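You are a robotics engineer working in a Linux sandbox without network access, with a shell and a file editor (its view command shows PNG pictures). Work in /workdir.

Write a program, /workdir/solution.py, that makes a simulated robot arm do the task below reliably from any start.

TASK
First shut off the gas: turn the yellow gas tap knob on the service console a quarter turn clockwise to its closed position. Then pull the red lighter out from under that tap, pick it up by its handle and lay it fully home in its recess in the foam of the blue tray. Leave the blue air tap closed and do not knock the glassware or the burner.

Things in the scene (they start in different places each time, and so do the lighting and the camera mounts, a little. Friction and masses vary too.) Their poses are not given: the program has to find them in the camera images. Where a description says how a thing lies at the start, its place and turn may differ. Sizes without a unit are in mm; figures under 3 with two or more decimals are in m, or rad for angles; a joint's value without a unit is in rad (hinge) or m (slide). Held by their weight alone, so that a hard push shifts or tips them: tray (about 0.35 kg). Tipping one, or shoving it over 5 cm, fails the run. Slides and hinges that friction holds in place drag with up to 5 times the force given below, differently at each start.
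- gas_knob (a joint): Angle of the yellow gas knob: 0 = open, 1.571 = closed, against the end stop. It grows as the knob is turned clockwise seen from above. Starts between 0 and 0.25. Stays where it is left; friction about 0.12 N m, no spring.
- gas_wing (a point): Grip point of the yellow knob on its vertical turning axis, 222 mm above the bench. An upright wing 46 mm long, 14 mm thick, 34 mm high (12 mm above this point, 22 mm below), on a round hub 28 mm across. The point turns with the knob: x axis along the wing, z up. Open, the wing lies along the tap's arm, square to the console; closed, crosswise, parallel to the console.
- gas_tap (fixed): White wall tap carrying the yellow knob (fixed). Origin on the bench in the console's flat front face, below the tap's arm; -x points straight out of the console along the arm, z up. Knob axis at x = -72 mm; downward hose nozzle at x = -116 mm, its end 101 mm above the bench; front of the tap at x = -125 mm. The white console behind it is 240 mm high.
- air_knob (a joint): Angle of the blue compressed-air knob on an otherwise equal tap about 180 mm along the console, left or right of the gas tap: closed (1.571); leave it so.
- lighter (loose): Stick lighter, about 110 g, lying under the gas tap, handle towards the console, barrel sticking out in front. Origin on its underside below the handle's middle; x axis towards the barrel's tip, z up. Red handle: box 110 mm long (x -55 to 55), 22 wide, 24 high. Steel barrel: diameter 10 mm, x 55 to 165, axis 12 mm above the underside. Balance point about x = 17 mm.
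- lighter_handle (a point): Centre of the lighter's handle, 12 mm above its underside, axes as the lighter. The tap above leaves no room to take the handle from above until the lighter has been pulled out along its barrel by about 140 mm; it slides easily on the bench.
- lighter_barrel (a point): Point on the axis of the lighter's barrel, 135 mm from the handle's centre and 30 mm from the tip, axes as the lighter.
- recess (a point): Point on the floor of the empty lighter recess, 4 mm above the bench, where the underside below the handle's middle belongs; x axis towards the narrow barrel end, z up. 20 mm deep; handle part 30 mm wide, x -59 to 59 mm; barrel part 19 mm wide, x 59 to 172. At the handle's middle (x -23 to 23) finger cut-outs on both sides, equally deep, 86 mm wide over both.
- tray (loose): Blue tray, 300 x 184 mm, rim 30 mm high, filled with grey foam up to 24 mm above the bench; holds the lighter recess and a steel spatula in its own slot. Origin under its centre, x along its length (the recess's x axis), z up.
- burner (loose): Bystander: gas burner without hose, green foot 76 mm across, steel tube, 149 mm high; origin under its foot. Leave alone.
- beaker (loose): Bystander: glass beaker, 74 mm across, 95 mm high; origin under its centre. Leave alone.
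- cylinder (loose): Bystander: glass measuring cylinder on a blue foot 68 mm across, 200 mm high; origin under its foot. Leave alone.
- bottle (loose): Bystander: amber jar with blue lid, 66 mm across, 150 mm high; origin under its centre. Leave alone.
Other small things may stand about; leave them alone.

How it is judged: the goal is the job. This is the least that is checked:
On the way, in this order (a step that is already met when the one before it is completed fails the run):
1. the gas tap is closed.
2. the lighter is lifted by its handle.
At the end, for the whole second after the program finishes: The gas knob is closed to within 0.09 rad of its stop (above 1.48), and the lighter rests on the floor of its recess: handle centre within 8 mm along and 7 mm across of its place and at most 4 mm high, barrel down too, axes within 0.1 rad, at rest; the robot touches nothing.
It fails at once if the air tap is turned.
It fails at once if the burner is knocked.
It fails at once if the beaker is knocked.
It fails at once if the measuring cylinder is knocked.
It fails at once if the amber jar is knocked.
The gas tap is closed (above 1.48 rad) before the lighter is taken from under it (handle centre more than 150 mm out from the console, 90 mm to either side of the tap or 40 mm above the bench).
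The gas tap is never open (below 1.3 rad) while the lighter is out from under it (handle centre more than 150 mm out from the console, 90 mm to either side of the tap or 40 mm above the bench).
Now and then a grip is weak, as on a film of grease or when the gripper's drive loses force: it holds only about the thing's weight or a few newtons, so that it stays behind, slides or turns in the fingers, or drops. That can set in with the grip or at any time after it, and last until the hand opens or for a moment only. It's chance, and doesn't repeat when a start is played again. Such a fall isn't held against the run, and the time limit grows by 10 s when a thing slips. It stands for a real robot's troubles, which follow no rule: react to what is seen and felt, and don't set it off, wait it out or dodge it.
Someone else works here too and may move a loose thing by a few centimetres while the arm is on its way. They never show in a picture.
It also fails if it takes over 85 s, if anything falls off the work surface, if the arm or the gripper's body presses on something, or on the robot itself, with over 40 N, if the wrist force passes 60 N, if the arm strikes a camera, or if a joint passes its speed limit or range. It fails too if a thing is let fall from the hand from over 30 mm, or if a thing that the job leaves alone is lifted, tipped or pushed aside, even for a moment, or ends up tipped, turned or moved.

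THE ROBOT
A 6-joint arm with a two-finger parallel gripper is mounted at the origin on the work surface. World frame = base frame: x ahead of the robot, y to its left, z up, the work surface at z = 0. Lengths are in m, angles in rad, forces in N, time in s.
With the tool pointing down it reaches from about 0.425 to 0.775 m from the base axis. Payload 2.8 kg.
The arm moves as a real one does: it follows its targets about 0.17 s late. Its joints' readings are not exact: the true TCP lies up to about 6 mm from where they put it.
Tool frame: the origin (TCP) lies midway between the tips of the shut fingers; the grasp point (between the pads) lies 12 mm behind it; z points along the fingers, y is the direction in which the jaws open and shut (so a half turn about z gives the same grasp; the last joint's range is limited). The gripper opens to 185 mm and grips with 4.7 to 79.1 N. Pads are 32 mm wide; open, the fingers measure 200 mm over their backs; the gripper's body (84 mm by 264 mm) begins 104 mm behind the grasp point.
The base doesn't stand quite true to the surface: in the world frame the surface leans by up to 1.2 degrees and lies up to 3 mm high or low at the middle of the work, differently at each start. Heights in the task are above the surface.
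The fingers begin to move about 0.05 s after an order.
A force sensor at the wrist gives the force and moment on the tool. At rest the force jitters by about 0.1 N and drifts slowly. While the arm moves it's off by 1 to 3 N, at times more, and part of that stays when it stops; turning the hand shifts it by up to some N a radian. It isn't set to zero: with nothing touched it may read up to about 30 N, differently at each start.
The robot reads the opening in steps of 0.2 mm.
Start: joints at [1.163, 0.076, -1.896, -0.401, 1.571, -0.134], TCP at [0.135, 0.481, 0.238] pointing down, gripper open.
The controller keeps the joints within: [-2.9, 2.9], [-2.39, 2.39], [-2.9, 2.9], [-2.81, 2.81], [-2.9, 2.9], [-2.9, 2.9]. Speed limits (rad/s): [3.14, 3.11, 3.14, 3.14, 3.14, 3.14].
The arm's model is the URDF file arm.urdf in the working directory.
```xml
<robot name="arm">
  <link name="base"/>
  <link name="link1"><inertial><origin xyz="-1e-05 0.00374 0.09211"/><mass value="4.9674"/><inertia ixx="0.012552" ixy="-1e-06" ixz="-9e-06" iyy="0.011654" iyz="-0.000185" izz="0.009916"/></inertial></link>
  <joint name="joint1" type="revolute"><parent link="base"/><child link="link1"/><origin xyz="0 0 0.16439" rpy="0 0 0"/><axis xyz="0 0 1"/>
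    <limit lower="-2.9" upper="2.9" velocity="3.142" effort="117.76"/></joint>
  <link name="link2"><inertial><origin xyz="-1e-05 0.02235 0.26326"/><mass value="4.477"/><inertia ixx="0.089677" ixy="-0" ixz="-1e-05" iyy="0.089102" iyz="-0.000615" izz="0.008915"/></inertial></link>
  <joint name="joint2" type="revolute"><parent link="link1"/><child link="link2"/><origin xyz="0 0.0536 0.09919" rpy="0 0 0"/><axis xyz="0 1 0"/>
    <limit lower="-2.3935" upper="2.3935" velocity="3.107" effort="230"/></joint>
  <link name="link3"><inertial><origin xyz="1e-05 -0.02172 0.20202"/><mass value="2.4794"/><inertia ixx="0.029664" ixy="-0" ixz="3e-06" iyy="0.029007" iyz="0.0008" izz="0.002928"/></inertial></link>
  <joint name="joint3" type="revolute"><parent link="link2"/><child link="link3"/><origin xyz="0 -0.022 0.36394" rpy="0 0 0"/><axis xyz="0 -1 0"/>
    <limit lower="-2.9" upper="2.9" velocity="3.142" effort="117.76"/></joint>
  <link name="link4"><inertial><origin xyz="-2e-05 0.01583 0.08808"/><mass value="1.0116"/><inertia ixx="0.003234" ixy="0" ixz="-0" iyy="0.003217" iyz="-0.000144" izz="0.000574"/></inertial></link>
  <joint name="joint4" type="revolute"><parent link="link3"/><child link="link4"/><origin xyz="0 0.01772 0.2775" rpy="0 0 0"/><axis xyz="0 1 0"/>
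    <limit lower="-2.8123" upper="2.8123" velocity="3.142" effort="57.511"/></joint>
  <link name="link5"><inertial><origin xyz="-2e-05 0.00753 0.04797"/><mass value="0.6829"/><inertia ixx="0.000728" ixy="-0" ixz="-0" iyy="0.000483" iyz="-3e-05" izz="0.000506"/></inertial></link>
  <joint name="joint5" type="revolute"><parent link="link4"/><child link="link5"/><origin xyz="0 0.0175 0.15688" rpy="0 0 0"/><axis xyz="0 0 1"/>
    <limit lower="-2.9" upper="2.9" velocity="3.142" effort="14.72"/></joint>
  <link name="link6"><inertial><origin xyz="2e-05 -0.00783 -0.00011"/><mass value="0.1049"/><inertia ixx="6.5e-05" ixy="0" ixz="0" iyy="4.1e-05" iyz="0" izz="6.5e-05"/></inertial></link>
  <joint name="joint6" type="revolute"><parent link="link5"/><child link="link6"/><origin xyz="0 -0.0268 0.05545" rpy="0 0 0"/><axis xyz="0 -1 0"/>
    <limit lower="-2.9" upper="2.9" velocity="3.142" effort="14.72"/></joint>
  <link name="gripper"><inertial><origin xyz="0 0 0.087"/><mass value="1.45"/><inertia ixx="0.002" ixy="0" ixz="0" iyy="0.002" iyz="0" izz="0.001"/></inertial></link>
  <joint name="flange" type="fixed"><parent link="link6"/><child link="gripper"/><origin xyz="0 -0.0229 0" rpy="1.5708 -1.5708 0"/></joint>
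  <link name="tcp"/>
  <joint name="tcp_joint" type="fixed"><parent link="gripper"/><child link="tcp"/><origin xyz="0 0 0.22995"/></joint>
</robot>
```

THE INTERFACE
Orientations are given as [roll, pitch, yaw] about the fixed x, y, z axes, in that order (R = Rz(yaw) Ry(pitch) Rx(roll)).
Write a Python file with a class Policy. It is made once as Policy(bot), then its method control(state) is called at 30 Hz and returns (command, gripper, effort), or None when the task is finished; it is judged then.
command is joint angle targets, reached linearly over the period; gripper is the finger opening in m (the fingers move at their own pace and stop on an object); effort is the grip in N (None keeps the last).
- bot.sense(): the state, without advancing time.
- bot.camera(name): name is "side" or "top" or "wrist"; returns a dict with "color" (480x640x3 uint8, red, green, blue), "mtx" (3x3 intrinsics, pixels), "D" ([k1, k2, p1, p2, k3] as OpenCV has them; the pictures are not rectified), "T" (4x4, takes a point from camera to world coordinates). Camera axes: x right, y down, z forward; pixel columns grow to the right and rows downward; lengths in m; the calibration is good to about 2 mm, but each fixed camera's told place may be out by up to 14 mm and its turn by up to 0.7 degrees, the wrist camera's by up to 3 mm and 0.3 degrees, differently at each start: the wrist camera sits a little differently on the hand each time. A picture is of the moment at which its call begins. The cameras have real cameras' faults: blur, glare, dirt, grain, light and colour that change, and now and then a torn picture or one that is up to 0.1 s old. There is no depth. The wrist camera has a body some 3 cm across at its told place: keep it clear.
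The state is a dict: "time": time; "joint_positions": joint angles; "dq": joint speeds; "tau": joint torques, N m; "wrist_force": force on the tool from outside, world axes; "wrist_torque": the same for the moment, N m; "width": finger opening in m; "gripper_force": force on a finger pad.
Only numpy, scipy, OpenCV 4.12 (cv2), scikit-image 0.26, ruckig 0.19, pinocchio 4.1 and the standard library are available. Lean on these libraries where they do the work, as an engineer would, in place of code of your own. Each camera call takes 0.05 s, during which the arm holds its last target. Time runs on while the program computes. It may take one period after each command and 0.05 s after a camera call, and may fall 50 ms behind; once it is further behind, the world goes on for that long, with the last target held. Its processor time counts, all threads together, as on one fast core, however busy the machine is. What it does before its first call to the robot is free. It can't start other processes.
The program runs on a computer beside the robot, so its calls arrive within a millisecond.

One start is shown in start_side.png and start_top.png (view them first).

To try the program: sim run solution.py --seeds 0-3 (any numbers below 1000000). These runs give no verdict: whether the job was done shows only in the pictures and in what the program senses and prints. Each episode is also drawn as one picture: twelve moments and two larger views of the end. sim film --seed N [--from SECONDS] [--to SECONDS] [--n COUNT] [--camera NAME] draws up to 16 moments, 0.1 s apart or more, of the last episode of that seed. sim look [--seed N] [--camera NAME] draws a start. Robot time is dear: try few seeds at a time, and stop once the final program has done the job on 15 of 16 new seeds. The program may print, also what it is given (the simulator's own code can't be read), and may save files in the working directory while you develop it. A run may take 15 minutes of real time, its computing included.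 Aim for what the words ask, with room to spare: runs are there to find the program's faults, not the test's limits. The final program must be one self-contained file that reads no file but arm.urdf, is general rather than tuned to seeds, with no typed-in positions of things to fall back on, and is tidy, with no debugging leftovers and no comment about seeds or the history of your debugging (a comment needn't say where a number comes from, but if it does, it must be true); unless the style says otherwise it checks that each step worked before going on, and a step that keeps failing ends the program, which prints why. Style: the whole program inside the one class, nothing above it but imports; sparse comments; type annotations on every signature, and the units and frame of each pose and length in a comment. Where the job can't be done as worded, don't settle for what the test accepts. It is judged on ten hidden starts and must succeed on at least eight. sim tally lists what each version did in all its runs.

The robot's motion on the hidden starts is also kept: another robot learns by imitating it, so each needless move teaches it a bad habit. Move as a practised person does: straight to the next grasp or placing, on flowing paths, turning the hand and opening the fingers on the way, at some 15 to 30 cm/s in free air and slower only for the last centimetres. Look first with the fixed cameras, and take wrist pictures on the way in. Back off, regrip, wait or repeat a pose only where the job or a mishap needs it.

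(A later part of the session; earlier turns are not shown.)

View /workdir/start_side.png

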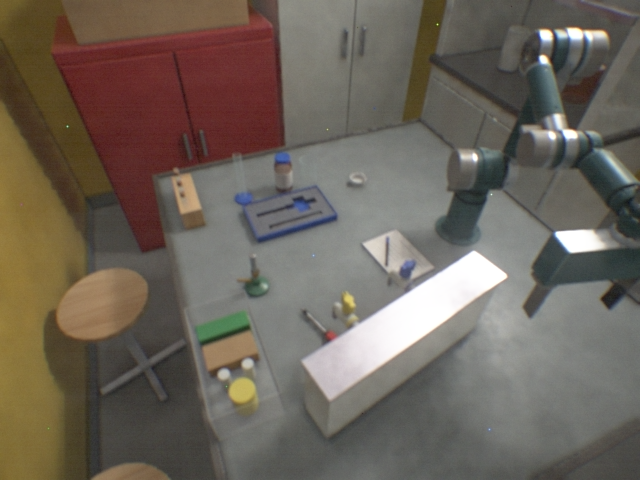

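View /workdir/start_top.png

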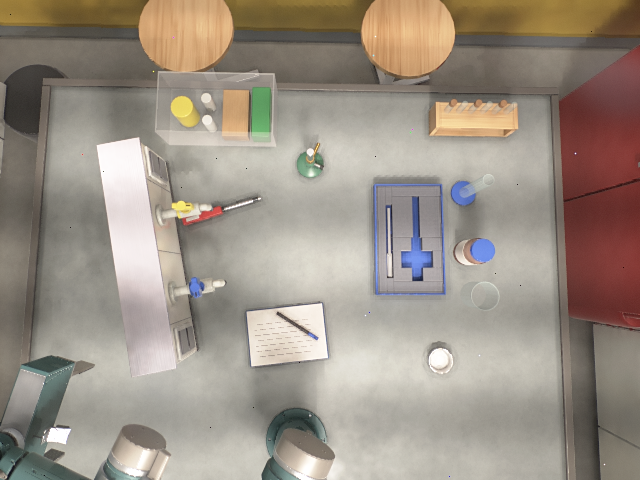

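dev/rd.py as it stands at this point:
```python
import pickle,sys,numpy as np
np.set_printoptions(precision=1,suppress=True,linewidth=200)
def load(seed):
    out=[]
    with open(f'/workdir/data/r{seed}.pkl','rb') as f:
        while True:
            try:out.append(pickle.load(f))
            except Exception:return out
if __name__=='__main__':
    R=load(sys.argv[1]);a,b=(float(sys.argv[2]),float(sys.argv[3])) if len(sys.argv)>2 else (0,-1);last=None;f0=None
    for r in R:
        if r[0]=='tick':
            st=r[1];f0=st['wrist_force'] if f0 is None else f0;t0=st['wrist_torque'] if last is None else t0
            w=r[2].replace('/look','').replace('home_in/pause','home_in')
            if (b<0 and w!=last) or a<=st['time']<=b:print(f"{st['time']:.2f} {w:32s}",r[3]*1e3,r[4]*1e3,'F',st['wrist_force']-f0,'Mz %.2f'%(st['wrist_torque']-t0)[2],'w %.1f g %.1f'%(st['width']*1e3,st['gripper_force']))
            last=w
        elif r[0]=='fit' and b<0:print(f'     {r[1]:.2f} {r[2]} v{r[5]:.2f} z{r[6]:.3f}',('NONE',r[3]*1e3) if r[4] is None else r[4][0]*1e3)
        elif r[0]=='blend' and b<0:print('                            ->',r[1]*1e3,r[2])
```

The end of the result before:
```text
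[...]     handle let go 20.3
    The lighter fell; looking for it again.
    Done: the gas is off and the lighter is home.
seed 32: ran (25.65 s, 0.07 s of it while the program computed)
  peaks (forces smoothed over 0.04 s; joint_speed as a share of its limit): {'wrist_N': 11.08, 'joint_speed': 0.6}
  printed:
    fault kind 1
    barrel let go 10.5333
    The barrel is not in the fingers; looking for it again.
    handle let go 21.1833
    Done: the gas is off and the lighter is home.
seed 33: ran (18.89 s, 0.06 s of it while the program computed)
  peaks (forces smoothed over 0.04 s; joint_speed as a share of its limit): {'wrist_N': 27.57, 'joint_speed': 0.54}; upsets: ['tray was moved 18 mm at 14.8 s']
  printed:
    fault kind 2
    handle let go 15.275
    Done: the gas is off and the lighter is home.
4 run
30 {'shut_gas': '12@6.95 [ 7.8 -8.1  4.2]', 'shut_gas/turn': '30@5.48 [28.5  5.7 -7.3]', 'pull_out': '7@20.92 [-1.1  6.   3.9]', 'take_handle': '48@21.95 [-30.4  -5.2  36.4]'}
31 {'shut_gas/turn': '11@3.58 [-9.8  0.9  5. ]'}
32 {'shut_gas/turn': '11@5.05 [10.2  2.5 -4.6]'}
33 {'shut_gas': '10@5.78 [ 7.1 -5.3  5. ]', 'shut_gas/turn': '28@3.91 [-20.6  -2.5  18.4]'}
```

```bash
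cd /workdir && python dev/rd.py 30 | cut -c1-170 | head -150; python dev/rd.py 30 4 6.6 | cut -c1-170 | awk 'NR%2'
```

```text
     0.00 tray v0.00 z0.238 [ 582.  -237.2    4.    -0.     0.1 -236.4]
     0.00 other v0.00 z0.238 [  134.9   480.4   236.9 -3141.3     1.9  1297. ]
0.00 shut_gas/until                   [ 135.   480.9  237.8 1297. ] [ 135.   480.9  237.7 1297. ] F [0. 0. 0.] Mz 0.00 w 184.6 g 0.0
0.43 shut_gas/pause                   [ 135.   480.9  270.8 1297. ] [ 134.7  480.3  243.4 1297. ] F [-0.1 -0.4 -0.4] Mz -0.00 w 184.6 g 0.0
0.63 shut_gas/until                   [ 146.7  474.5  284.9 1311.3] [ 135.4  481.6  270.1 1297.7] F [-1.2  0.1  1. ] Mz -0.01 w 184.6 g 0.0
2.23 shut_gas/pause                   [ 509.9  275.3  285.  1755.4] [ 470.9  297.9  287.8 1709.3] F [-0.4  0.   0.5] Mz 0.06 w 69.9 g 0.0
2.43 shut_gas/home_in                 [ 519.5  270.1  279.8 1767.1] [ 507.2  277.8  287.4 1750.5] F [ 1.9 -0.3  1. ] Mz 0.07 w 69.9 g 0.0
     2.47 other v0.11 z0.287 [ 535.1  287.5  222.     0.6   -2.4 1835.1]
                            -> [ 535.1  287.5  221.9    0.2   -0.8 1833.4] 1
     2.65 other v0.05 z0.282 [ 532.5  288.8  221.9   -2.1   -0.7 1820.8]
                            -> [ 533.   288.9  222.9   -0.2   -0.8 1826. ] 2
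     2.83 other v0.08 z0.271 [ 533.2  288.7  222.9   -3.9   -2.  1772.3]
                            -> [ 533.1  288.9  222.9   -1.    -1.  1802.5] 3
     3.02 other v0.08 z0.256 [ 533.1  288.3  222.9   -5.2   -2.  1830.7]
                            -> [ 533.2  288.8  223.5   -1.8   -1.3 1812.7] 4
     3.20 other v0.06 z0.249 [ 533.   288.8  223.5   -2.1   -3.9 1851.5]
                            -> [ 533.2  288.8  223.2   -1.8   -1.9 1825.5] 5
3.35 shut_gas/land                    [ 533.2  288.8  220.  1819.9] [ 534.   288.9  235.5 1810.8] F [0.7 0.4 0.4] Mz 0.08 w 69.9 g 0.0
3.75 shut_gas/turn_knob/await_grip    [ 533.2  288.8  216.2 1825.5] [ 533.3  288.8  216.8 1824.3] F [-0.3 -0.2 -0.3] Mz 0.06 w 40.2 g 0.0
4.02 shut_gas/turn_knob               [ 533.2  288.8  216.2 1825.3] [ 533.   289.   216.5 1826.3] F [-17.3  -7.6  14.8] Mz 0.27 w 14.1 g 10.1
6.92 shut_gas                         [536.7 288.1 216.4 256.3] [537.3 287.7 216.7 262.9] F [ 7.9 -8.1  3.9] Mz 0.18 w 18.4 g 23.2
6.95 shut_gas/until                   [536.7 288.1 216.5 256.3] [537.3 287.7 216.7 262.9] F [ 7.8 -8.1  4.2] Mz 0.17 w 18.4 g 23.2
7.63 shut_gas/pause                   [536.7 288.1 263.2 256.4] [536.8 289.7 256.2 259.8] F [-0.1  0.8  0.7] Mz -0.38 w 49.9 g 0.0
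7.83 shut_gas/home_in                 [536.  288.2 262.9 282.3] [536.2 288.7 261.2 258. ] F [ 0.6  0.1 -0.3] Mz -0.37 w 49.9 g 0.0
     7.87 other v0.01 z0.261 [537.3 285.5 223.1  -2.6  -5.2 441.9]
                            -> [537.3 285.5 223.2  -1.9  -2.3 442.1] 1
     8.05 other v0.01 z0.263 [537.2 285.6 223.1  -2.7  -6.3 443.5]
                            -> [537.2 285.6 223.1  -2.   -2.7 442.9] 2
     8.23 other v0.01 z0.263 [537.6 285.9 223.1  -5.3  -5.5 444.8]
                            -> [537.3 285.8 222.9  -2.3  -3.  443.7] 3
     8.42 other v0.02 z0.262 [537.3 286.1 222.9  -5.5  -5.5 453.6]
                            -> [537.3 285.9 222.7  -2.6  -3.2 447. ] 4
     8.60 other v0.10 z0.250 [537.7 286.1 222.6  -7.1  -5.6 444.6]
                            -> [537.3 286.  222.4  -3.   -3.4 446.4] 5
8.75 shut_gas/land                    [537.3 286.  219.2 446.6] [537.2 285.6 234.5 444.5] F [ 0.4 -0.   0. ] Mz -0.28 w 49.9 g 0.0
9.15 shut_gas/turn_knob/await_grip    [537.3 286.  215.4 446.4] [537.5 285.8 216.  445.9] F [ 0.3 -0.  -0.1] Mz -0.29 w 40.0 g 0.0
9.42 shut_gas/turn_knob               [537.3 286.  215.4 446.2] [537.1 287.  215.8 445.9] F [-2.8  2.3  2.7] Mz -0.48 w 14.1 g 10.0
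10.22 shut_gas                         [537.3 286.1 215.5 256.3] [537.3 286.5 215.8 263.7] F [-4.4  2.4  6. ] Mz 0.73 w 14.4 g 26.1
     10.25 lighter v0.00 z0.216 [  534.5   279.7    -7.3     1.3     2.4 -1264.4]
                            -> [  534.8   279.8    -5.5     0.3     2.  -1264.7] 1
10.25 shut_gas/until                   [537.3 286.1 215.5 256.3] [537.3 286.5 215.8 262.4] F [-5.   2.2  6.3] Mz 0.66 w 14.4 g 26.0
10.67 pull_out/travel                  [537.3 286.  252.8 256.1] [535.1 284.6 220.3 256.1] F [-1.1 -0.4 -1.5] Mz -0.36 w 49.9 g 0.0
11.57 pull_out/travel/until            [ 559.8  205.8  262.4 -716.3] [ 553.7  228.8  261.8 -448.3] F [ 0.6 -1.  -0.7] Mz -0.61 w 49.9 g 0.0
11.93 pull_out/home_in                 [  571.1   165.7   205.1 -1202.3] [ 566.6  188.3  253.7 -942.4] F [-1.7  0.2 -0. ] Mz -0.73 w 49.9 g 0.0
     11.97 lighter v0.18 z0.250 [  539.7   283.2   -10.8     0.5     2.1 -1286.4]
                            -> [  536.5   280.9    -3.6    -0.8     3.5 -1261.6] 2
     12.15 lighter v0.26 z0.210 [  538.7   282.2    -8.3    -0.5     4.  -1241.6]
                            -> [  537.4   281.     -3.6    -0.6     3.6 -1250.8] 3
     12.33 lighter v0.25 z0.162 [  538.6   282.8   -10.2     0.2     4.4 -1236.4]
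                            -> [  537.9   280.9    -4.     -0.3     3.6 -1243.6] 4
     12.52 lighter v0.26 z0.112 [  538.8   283.7   -10.9    -1.4     2.3 -1251.8]
                            -> [  538.5   280.9    -4.5    -0.4     3.7 -1246.6] 5
     12.70 lighter v0.17 z0.068 [  539.4   284.6   -11.6     0.8     3.4 -1275.2]
                            -> [  539.    280.8    -5.1    -0.3     3.7 -1251.3] 6
12.85 pull_out/until                   [  578.3   162.3    26.1 -1249.2] [  578.9   163.4    47.5 -1247.6] F [0.5 0.3 0.6] Mz -0.75 w 49.9 g 0.0
13.05 pull_out/land                    [  578.3   162.1    10.2 -1251.3] [  579.8   163.2    28.3 -1248.3] F [ 0.9  0.7 -0.1] Mz -0.75 w 36.5 g 0.0
14.18 pull_out                         [  578.3   162.1     0.4 -1251.3] [  578.3   162.1     0.5 -1251.3] F [ 0.7 -0.2 -0. ] Mz -0.74 w 35.0 g 0.0
     14.22 tray v0.00 z0.000 [ 599.9 -221.3    4.    -0.     0.1 -236.5]
14.22 pull_out/await_grip              [  578.3   162.1     0.4 -1251.3] [  578.3   162.1     0.5 -1251.3] F [ 0.5 -0.3 -0.1] Mz -0.74 w 35.0 g 0.0
14.47 pull_out                         [  578.3   162.1     0.4 -1251.3] [  578.3   162.1     0.4 -1251.3] F [ 0.6 -0.3  0.2] Mz -0.75 w 9.6 g 15.0
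15.07 pull_out/search_lighter/pause    [  604.4    82.3     1.  -1251.3] [  591.5   118.6    -0.  -1251.9] F [1.5 0.6 1.9] Mz -0.73 w 14.4 g 0.0
15.27 pull_out/search_lighter/until    [  610.1    64.8     1.2 -1251.3] [  603.7    82.1     0.4 -1254.1] F [-0.2 -2.6  0.9] Mz -0.75 w 16.7 g 0.0
16.23 pull_out/search_lighter          [  610.1    64.8   120.  -1251.3] [  610.6    65.4   117.2 -1250.5] F [ 0.9 -0.3  0.6] Mz -0.73 w 55.0 g 0.0
     16.27 lighter v0.01 z0.118 ('NONE', array([ 233. ,  205.7,   -5.1,    0. ,    0. , -702.8]))
16.42 pull_out/search_lighter/until    [  610.1    64.8   120.2 -1251.3] [  609.4    65.4   118.  -1250.5] F [ 0.4 -0.5 -0.3] Mz -0.75 w 55.0 g 0.0
17.52 pull_out/search_lighter          [  610.1    64.8   260.  -1251.3] [  611.     64.7   259.1 -1251.4] F [ 0.9 -0.1  0.2] Mz -0.75 w 55.0 g 0.0
     17.55 lighter v0.01 z0.259 [  550.3   247.2    -7.7     6.     -3.6 -1248.5]
17.55 pull_out/travel/until            [  610.1    65.    259.8 -1251.3] [  610.6    64.7   259.3 -1251.4] F [ 0.6 -0.3  0.2] Mz -0.75 w 55.0 g 0.0
17.98 pull_out/home_in                 [  595.9   109.5   205.  -1249.3] [  609.5    72.3   253.2 -1254.9] F [ 1.7 -1.2  0.4] Mz -0.75 w 49.9 g 0.0
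     18.02 lighter v0.19 z0.249 [  550.1   247.4    -9.2     6.4    -2.6 -1251.6]
                            -> [  550.2   246.6    -7.9     6.2    -3.1 -1251.6] 1
     18.20 lighter v0.29 z0.211 [  549.7   248.1   -11.4     6.5    -2.  -1254.5]
                            -> [  550.1   246.7    -8.4     6.4    -2.6 -1253.2] 2
     18.38 lighter v0.26 z0.162 [  549.9   246.6    -7.4     5.5    -1.9 -1254.8]
                            -> [  550.    246.7    -8.3     6.1    -2.5 -1254. ] 3
     18.57 lighter v0.27 z0.110 [  549.7   248.6   -13.6     6.7    -2.4 -1253.4]
                            -> [  550.    246.9    -8.9     6.2    -2.3 -1253.8] 4
     18.75 lighter v0.18 z0.066 [  550.5   247.3    -7.7     6.6    -2.6 -1287.9]
                            -> [  549.9   246.9    -8.5     6.3    -2.5 -1259.4] 5
18.90 pull_out/until                   [  588.5   128.     23.  -1256.9] [  591.    125.7    45.2 -1255.8] F [ 0.1 -1.3 -1. ] Mz -0.75 w 49.9 g 0.0
19.10 pull_out/land                    [  588.1   127.9     7.6 -1259.4] [  591.    126.2    26.2 -1259.2] F [ 0.6 -0.7 -2. ] Mz -0.76 w 36.5 g 0.0
20.23 pull_out                         [  588.1   127.9    -2.2 -1259.4] [  588.2   127.8    -2.1 -1259.4] F [ 0.7 -0.5  0.1] Mz -0.74 w 35.0 g 0.0
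     20.27 tray v0.00 z-0.002 [ 599.9 -221.3    4.    -0.     0.2 -236.4]
20.27 pull_out/await_grip              [  588.1   127.9    -2.2 -1259.4] [  588.2   127.8    -2.1 -1259.4] F [ 0.6 -0.4 -0. ] Mz -0.74 w 35.0 g 0.0
20.52 pull_out                         [  588.1   127.9    -2.2 -1259.4] [  588.2   127.8    -2.1 -1259.4] F [ 0.8 -0.3  0. ] Mz -0.77 w 9.6 g 15.0
21.68 pull_out/pause                   [  625.1    14.9    -1.2 -1259.4] [  624.8    15.8    -1.2 -1260.2] F [0.7 0.6 2.4] Mz -0.75 w 9.6 g 15.1
21.78 take_handle/travel/until         [  625.1    14.9    -1.2 -1259.4] [  624.7    15.2    -1.4 -1259.3] F [-8.9 -0.8  9.8] Mz -0.81 w 13.6 g 5.1
22.55 take_handle/home_in              [  599.4    94.8    37.5 -1259.4] [  618.     41.2    38.3 -1262.9] F [-0.7 -2.  -0.1] Mz -0.76 w 55.0 g 0.0
     22.58 lighter v0.25 z0.037 [  586.2   132.4     9.5     6.9    -4.5 -1299.1]
                            -> [  584.1   143.1    -5.6     6.5    -3.4 -1298.6] 1
     22.77 lighter v0.24 z0.037 [  586.4   134.     -6.2     6.     -3.6 -1256.9]
                            -> [  583.6   142.7    -5.8     6.4    -3.5 -1266.7] 2
     22.95 lighter v0.14 z0.038 [  586.3   133.5    -5.3     7.9     3.  -1250.4]
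                            -> [  583.6   142.2    -5.3     6.8    -2.2 -1261.4] 3
     23.13 lighter v0.02 z0.039 [  586.1   133.4    -4.9     9.9     4.  -1253.4]
                            -> [  586.2   133.8    -4.6     7.1    -2.  -1255.7] 4
     23.32 lighter v0.09 z0.029 [  586.2   133.4    -5.7     8.5    -2.5 -1250. ]
                            -> [  586.2   133.5    -4.8     7.2    -2.1 -1253.3] 5
23.47 take_handle/land                 [  586.4   133.      2.9 -1254.6] [  584.    140.5    14.2 -1257.9] F [ 0.8 -0.1 -0.4] Mz -0.76 w 55.0 g 0.0
23.80 take_handle                      [  586.5   132.5     1.2 -1253.3] [  586.2   133.1     1.6 -1253.3] F [ 0.4 -0.8 -0. ] Mz -0.75 w 45.1 g 0.0
     23.83 tray v0.00 z0.002 [ 599.9 -221.3    4.    -0.     0.2 -236.3]
23.83 take_handle/await_grip           [  586.5   132.5     1.2 -1253.3] [  586.4   133.      1.6 -1253.3] F [ 0.7 -0.4  0.2] Mz -0.75 w 45.1 g 0.0
24.05 stow/until                       [  586.5   132.5     1.2 -1253.3] [  586.7   132.7     1.7 -1253.1] F [ 0.4 -0.5  0.5] Mz -0.76 w 21.9 g 24.9
24.42 stow/pause                       [  586.5   132.5    43.5 -1253.1] [  583.6   132.2     8.5 -1253.4] F [ 0.5  0.1 -2.7] Mz -0.75 w 21.9 g 24.9
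24.55 stow                             [  586.8   124.8    60.6 -1231. ] [  582.3   132.1    28.  -1252.9] F [ 0.2  0.2 -1.1] Mz -0.74 w 21.9 g 24.9
     24.58 load v0.17 z0.034 [-0.7  0.1 -6.1  0.1  9.4  3.9]
24.58 stow/pause                       [  587.1   116.5    61.9 -1207.1] [  582.7   131.9    33.7 -1251.9] F [ 0.6  0.9 -2.2] Mz -0.76 w 21.9 g 24.9
24.77 stow                             [  588.6    79.8    62.  -1101.8] [  585.4   123.     56.1 -1219.8] F [ 0.5  1.5 -0.3] Mz -0.75 w 21.9 g 24.9
     24.80 load v0.16 z0.058 [-0.9  0.2 -6.1  0.2  3.8  2.1]
24.80 stow/pause                       [  589.3    64.1    62.  -1056.6] [  586.3   118.8    58.  -1206.4] F [0.3 1.4 0.8] Mz -0.75 w 21.9 g 24.9
24.98 stow                             [ 591.    21.3   62.  -934. ] [  589.6    81.     61.6 -1098.4] F [ 0.8 -0.7 -1.1] Mz -0.74 w 21.9 g 24.9
     25.02 load v0.26 z0.061 [-0.9  0.1 -6.1  0.1  6.8  2. ]
25.02 stow/pause                       [ 591.6    5.6   62.  -888.8] [  589.6    72.5    61.2 -1074.5] F [ 0.3  0.2 -2.6] Mz -0.74 w 21.9 g 24.9
25.20 stow                             [ 593.4  -37.1   62.  -766.1] [ 590.5   23.8   60.4 -937.8] F [ 1.8  0.3 -1.4] Mz -0.73 w 21.9 g 24.9
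     25.23 load v0.27 z0.060 [-0.8 -0.2 -6.2  0.2  3.2  8.2]
25.23 stow/pause                       [ 594.   -52.8   62.  -720.9] [ 590.8   14.8   60.4 -912. ] F [ 1.2  1.9 -2. ] Mz -0.74 w 21.9 g 24.9
25.42 stow                             [ 595.7  -95.6   62.  -598.2] [ 591.5  -34.3   61.5 -770.8] F [-0.6  2.3 -1.4] Mz -0.70 w 21.9 g 24.9
     25.45 load v0.27 z0.062 [-0.8 -0.1 -6.2  0.1  7.3  5.7]
25.45 stow/home_in                     [ 596.4 -111.3   62.  -553. ] [ 592.1  -43.3   61.9 -744.7] F [-1.1  0.9 -1.1] Mz -0.67 w 21.9 g 24.9
     25.53 load v0.28 z0.062 [-0.9 -0.4 -6.2  0.3 -1.7  4.3]
     25.53 tray v0.28 z0.062 [ 593.9 -224.7    6.4   13.8   -7.2 -246.5]
                            -> [ 593.7 -224.9    5.7    6.    -2.9 -246.6] 1
     25.72 load v0.27 z0.062 [-1.2 -0.4 -6.3  0.1 -5.2 12.6]
     25.72 tray v0.27 z0.062 [ 594.  -225.5    5.6    6.1    1.4 -249.1]
                            -> [ 593.9 -225.4    5.6    6.    -1.5 -247.8] 2
     25.90 load v0.28 z0.063 [-1.2 -0.1 -6.1  0.2 -7.7  2.2]
     25.90 tray v0.28 z0.063 [ 594.  -226.4    5.    -5.9  -10.  -244.6]
                            -> [ 594.  -225.8    5.3    3.3   -3.5 -246.4] 3
     26.08 load v0.16 z0.062 [ -1.3  -0.3  -6.2   0.3 -15.8   3.3]
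     26.08 tray v0.16 z0.062 [ 595.2 -227.     5.6   -8.2  -15.2 -243.8]
                            -> [ 594.5 -226.5    5.3    1.8   -5.7 -244.7] 4
     26.27 load v0.08 z0.049 [ -1.5  -0.5  -6.2   0.1 -15.4   1. ]
     26.27 tray v0.08 z0.049 [ 594.8 -227.1    5.1   -0.8  -12.7 -243.3]
                            -> [ 594.6 -227.     5.2    1.4   -6.9 -243.5] 5
26.42 stow/land                        [ 595.8 -226.7   20.  -244. ] [ 594.3 -224.8   36.  -247.1] F [ 0.8  0.  -0.1] Mz -0.56 w 21.9 g 24.9
26.85 stow/pause                       [ 596.  -226.9   13.2 -243.5] [ 597.3 -227.2   14.8 -243.3] F [ 0.6 -0.4 -0.8] Mz -0.54 w 21.9 g 10.0
27.05 stow/until                       [ 596.  -226.9   13.3 -243.5] [ 597.2 -227.2   14.6 -243.5] F [ 0.1  0.8 -0.1] Mz -0.55 w 40.7 g 0.0
27.82 stow/is_home                     [ 596.  -226.9   93.2 -243.5] [ 595.  -226.2   85.5 -243.6] F [0.3 1.  0.4] Mz -0.55 w 45.1 g 0.0
     27.85 lighter v0.05 z0.087 [ 597.2 -224.7    4.3    1.3   -5.  -258.5]
     27.85 tray v0.05 z0.087 [ 594.1 -226.9    4.6    3.9  -14.3 -241.7]
                            -> [ 594.5 -227.     5.1    1.7   -8.  -242.7] 6
27.85 stow/until                       [ 596.  -226.9   93.2 -243.5] [ 595.  -226.3   87.5 -243.6] F [ 1.1  0.1 -0. ] Mz -0.56 w 45.1 g 0.0
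4.02 shut_gas/turn_knob               [ 533.2  288.8  216.2 1825.3] [ 533.   289.   216.5 1826.3] F [-17.3  -7.6  14.8] Mz 0.27 w 14.1 g 10.1
4.08 shut_gas/turn_knob               [ 533.1  288.8  216.3 1822.1] [ 533.   289.   216.5 1826.4] F [-16.3  -8.5  15.2] Mz 0.30 w 14.1 g 11.5
4.15 shut_gas/turn_knob               [ 532.9  288.7  216.4 1811.1] [ 533.   289.   216.5 1826.5] F [-16.4  -8.6  15.3] Mz 0.35 w 13.9 g 14.4
4.22 shut_gas/turn_knob               [ 532.8  288.7  216.5 1788.6] [ 533.   289.   216.5 1826.5] F [-16.3  -8.4  15.2] Mz 0.32 w 13.9 g 14.1
4.28 shut_gas/turn_knob               [ 532.7  288.7  216.6 1752.2] [ 533.   289.   216.5 1820.5] F [-15.5  -8.5  14.6] Mz 0.49 w 14.1 g 14.7
4.35 shut_gas/turn_knob               [ 532.6  288.6  216.7 1697.5] [ 533.   289.   216.5 1805.3] F [-14.   -7.6  13.7] Mz 0.52 w 14.1 g 15.9
4.42 shut_gas/turn_knob               [ 532.5  288.6  216.8 1625.8] [ 533.   289.   216.5 1778.8] F [-12.2  -7.   13.1] Mz 0.55 w 14.1 g 17.2
4.48 shut_gas/turn_knob               [ 532.5  288.5  216.9 1546.4] [ 533.1  289.   216.5 1737.9] F [-7.  -7.7 11.4] Mz 0.56 w 13.9 g 20.2
4.55 shut_gas/turn_knob               [ 532.5  288.5  217.  1466.4] [ 533.1  289.   216.5 1682.2] F [-1.9 -4.7  8.3] Mz 0.57 w 13.9 g 23.2
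4.62 shut_gas/turn_knob               [ 532.5  288.5  217.  1386.4] [ 533.3  288.9  216.6 1615.4] F [ 1.9 -2.9  4.5] Mz 0.58 w 13.9 g 25.1
4.68 shut_gas/turn_knob               [ 532.5  288.5  217.  1306.4] [ 533.4  288.9  216.6 1542.1] F [ 6.7 -0.9  0.5] Mz 0.60 w 13.9 g 25.1
4.75 shut_gas/turn_knob               [ 532.6  288.5  217.  1226.4] [ 533.5  288.8  216.7 1465.4] F [ 9.4 -0.4 -3.1] Mz 0.60 w 13.9 g 25.1
4.82 shut_gas/turn_knob               [ 532.7  288.5  217.  1146.4] [ 533.7  288.8  216.7 1387.1] F [13.3  0.9 -7.3] Mz 0.60 w 14.1 g 24.2
4.88 shut_gas/turn_knob               [ 532.8  288.5  216.9 1067.3] [ 533.8  288.7  216.7 1307.9] F [17.9  0.2 -9.8] Mz 0.59 w 14.1 g 19.5
4.95 shut_gas/turn_knob               [532.9 288.5 216.8 998.2] [ 533.8  288.8  216.8 1228.3] F [ 20.7   3.4 -11.7] Mz 0.57 w 14.4 g 17.0
5.02 shut_gas/turn_knob               [533.1 288.6 216.8 944.9] [ 533.9  289.   216.9 1149.8] F [ 21.9  10.7 -13.5] Mz 0.56 w 16.5 g 13.8
5.08 shut_gas/turn_knob               [533.2 288.6 216.7 892.3] [ 534.   289.1  217.  1077. ] F [ 21.9   9.9 -13.7] Mz 0.53 w 18.1 g 13.5
5.15 shut_gas/turn_knob               [533.4 288.7 216.6 837.3] [ 534.2  289.3  217.  1012.5] F [ 21.1   8.5 -11.2] Mz 0.53 w 19.0 g 13.3
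5.22 shut_gas/turn_knob               [533.6 288.7 216.6 779.1] [534.4 289.2 217.  953.9] F [22.8  6.3 -8.9] Mz 0.51 w 18.8 g 14.6
5.28 shut_gas/turn_knob               [533.8 288.8 216.5 723.3] [534.6 289.2 217.  896.9] F [24.1  4.5 -9. ] Mz 0.47 w 19.0 g 14.3
5.35 shut_gas/turn_knob               [533.9 288.8 216.5 668. ] [534.8 289.1 216.9 839.9] F [24.7  3.2 -7.8] Mz 0.48 w 19.0 g 14.1
5.42 shut_gas/turn_knob               [534.1 288.8 216.4 615.7] [534.9 289.  216.9 783.4] F [26.2  3.2 -5.4] Mz 0.45 w 19.1 g 13.7
5.48 shut_gas/turn_knob               [534.4 288.8 216.4 574.4] [535.1 289.1 216.9 727.9] F [28.5  5.7 -7.3] Mz 0.44 w 20.2 g 13.1
5.55 shut_gas/turn_knob               [534.6 288.8 216.4 530.3] [535.3 289.1 216.9 675. ] F [27.3  3.9 -6.6] Mz 0.42 w 20.2 g 13.1
5.62 shut_gas/turn_knob               [534.8 288.8 216.4 477.1] [535.6 288.9 216.8 626.8] F [25.5  1.7 -4.2] Mz 0.39 w 20.0 g 13.6
5.68 shut_gas/turn_knob               [535.  288.8 216.4 419.9] [535.8 288.8 216.8 579.7] F [23.9  0.2 -3. ] Mz 0.37 w 19.8 g 14.4
5.75 shut_gas/turn_knob               [535.2 288.8 216.4 364.6] [536.  288.7 216.8 530. ] F [23.5 -1.6 -3.2] Mz 0.36 w 19.5 g 15.8
5.82 shut_gas/turn_knob               [535.3 288.8 216.4 316.9] [536.2 288.5 216.8 477.1] F [21.4 -2.6 -2.4] Mz 0.32 w 19.5 g 16.3
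5.88 shut_gas/turn_knob               [535.5 288.8 216.4 281.1] [536.4 288.4 216.8 423.7] F [19.6 -4.2 -1.3] Mz 0.30 w 19.3 g 17.5
5.95 shut_gas/turn_knob               [535.6 288.8 216.4 262. ] [536.6 288.2 216.8 373.9] F [19.4 -5.  -0.7] Mz 0.29 w 19.1 g 18.5
6.02 shut_gas/turn_knob               [535.7 288.7 216.4 256.6] [536.8 288.1 216.8 331.6] F [16.3 -7.2  0.7] Mz 0.24 w 19.1 g 18.8
6.08 shut_gas/turn_knob               [535.8 288.7 216.4 256.3] [537.  288.  216.8 300.9] F [14.9 -8.3  1.7] Mz 0.23 w 19.0 g 19.8
6.15 shut_gas/turn_knob               [535.9 288.6 216.4 256.3] [537.1 287.9 216.7 282.3] F [13.5 -8.7  1.8] Mz 0.19 w 18.8 g 20.4
6.22 shut_gas/turn_knob               [536.  288.6 216.4 256.3] [537.1 287.8 216.7 272.3] F [12.3 -9.1  2.1] Mz 0.20 w 18.8 g 21.3
6.28 shut_gas/turn_knob               [536.1 288.5 216.4 256.3] [537.2 287.8 216.7 267.3] F [11.2 -9.5  2.5] Mz 0.18 w 18.6 g 21.7
6.35 shut_gas/turn_knob               [536.2 288.5 216.4 256.3] [537.2 287.8 216.7 264.9] F [10.9 -9.2  3.1] Mz 0.18 w 18.6 g 22.0
6.42 shut_gas/turn_knob               [536.2 288.4 216.4 256.3] [537.2 287.8 216.7 263.8] F [10.6 -8.8  2.9] Mz 0.19 w 18.6 g 22.3
6.48 shut_gas/turn_knob               [536.3 288.4 216.4 256.3] [537.2 287.8 216.7 263.3] F [ 9.9 -8.6  3.3] Mz 0.17 w 18.6 g 22.5
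6.55 shut_gas/turn_knob               [536.4 288.4 216.4 256.3] [537.3 287.8 216.7 263.1] F [ 9.8 -8.6  3.6] Mz 0.18 w 18.6 g 22.8
```

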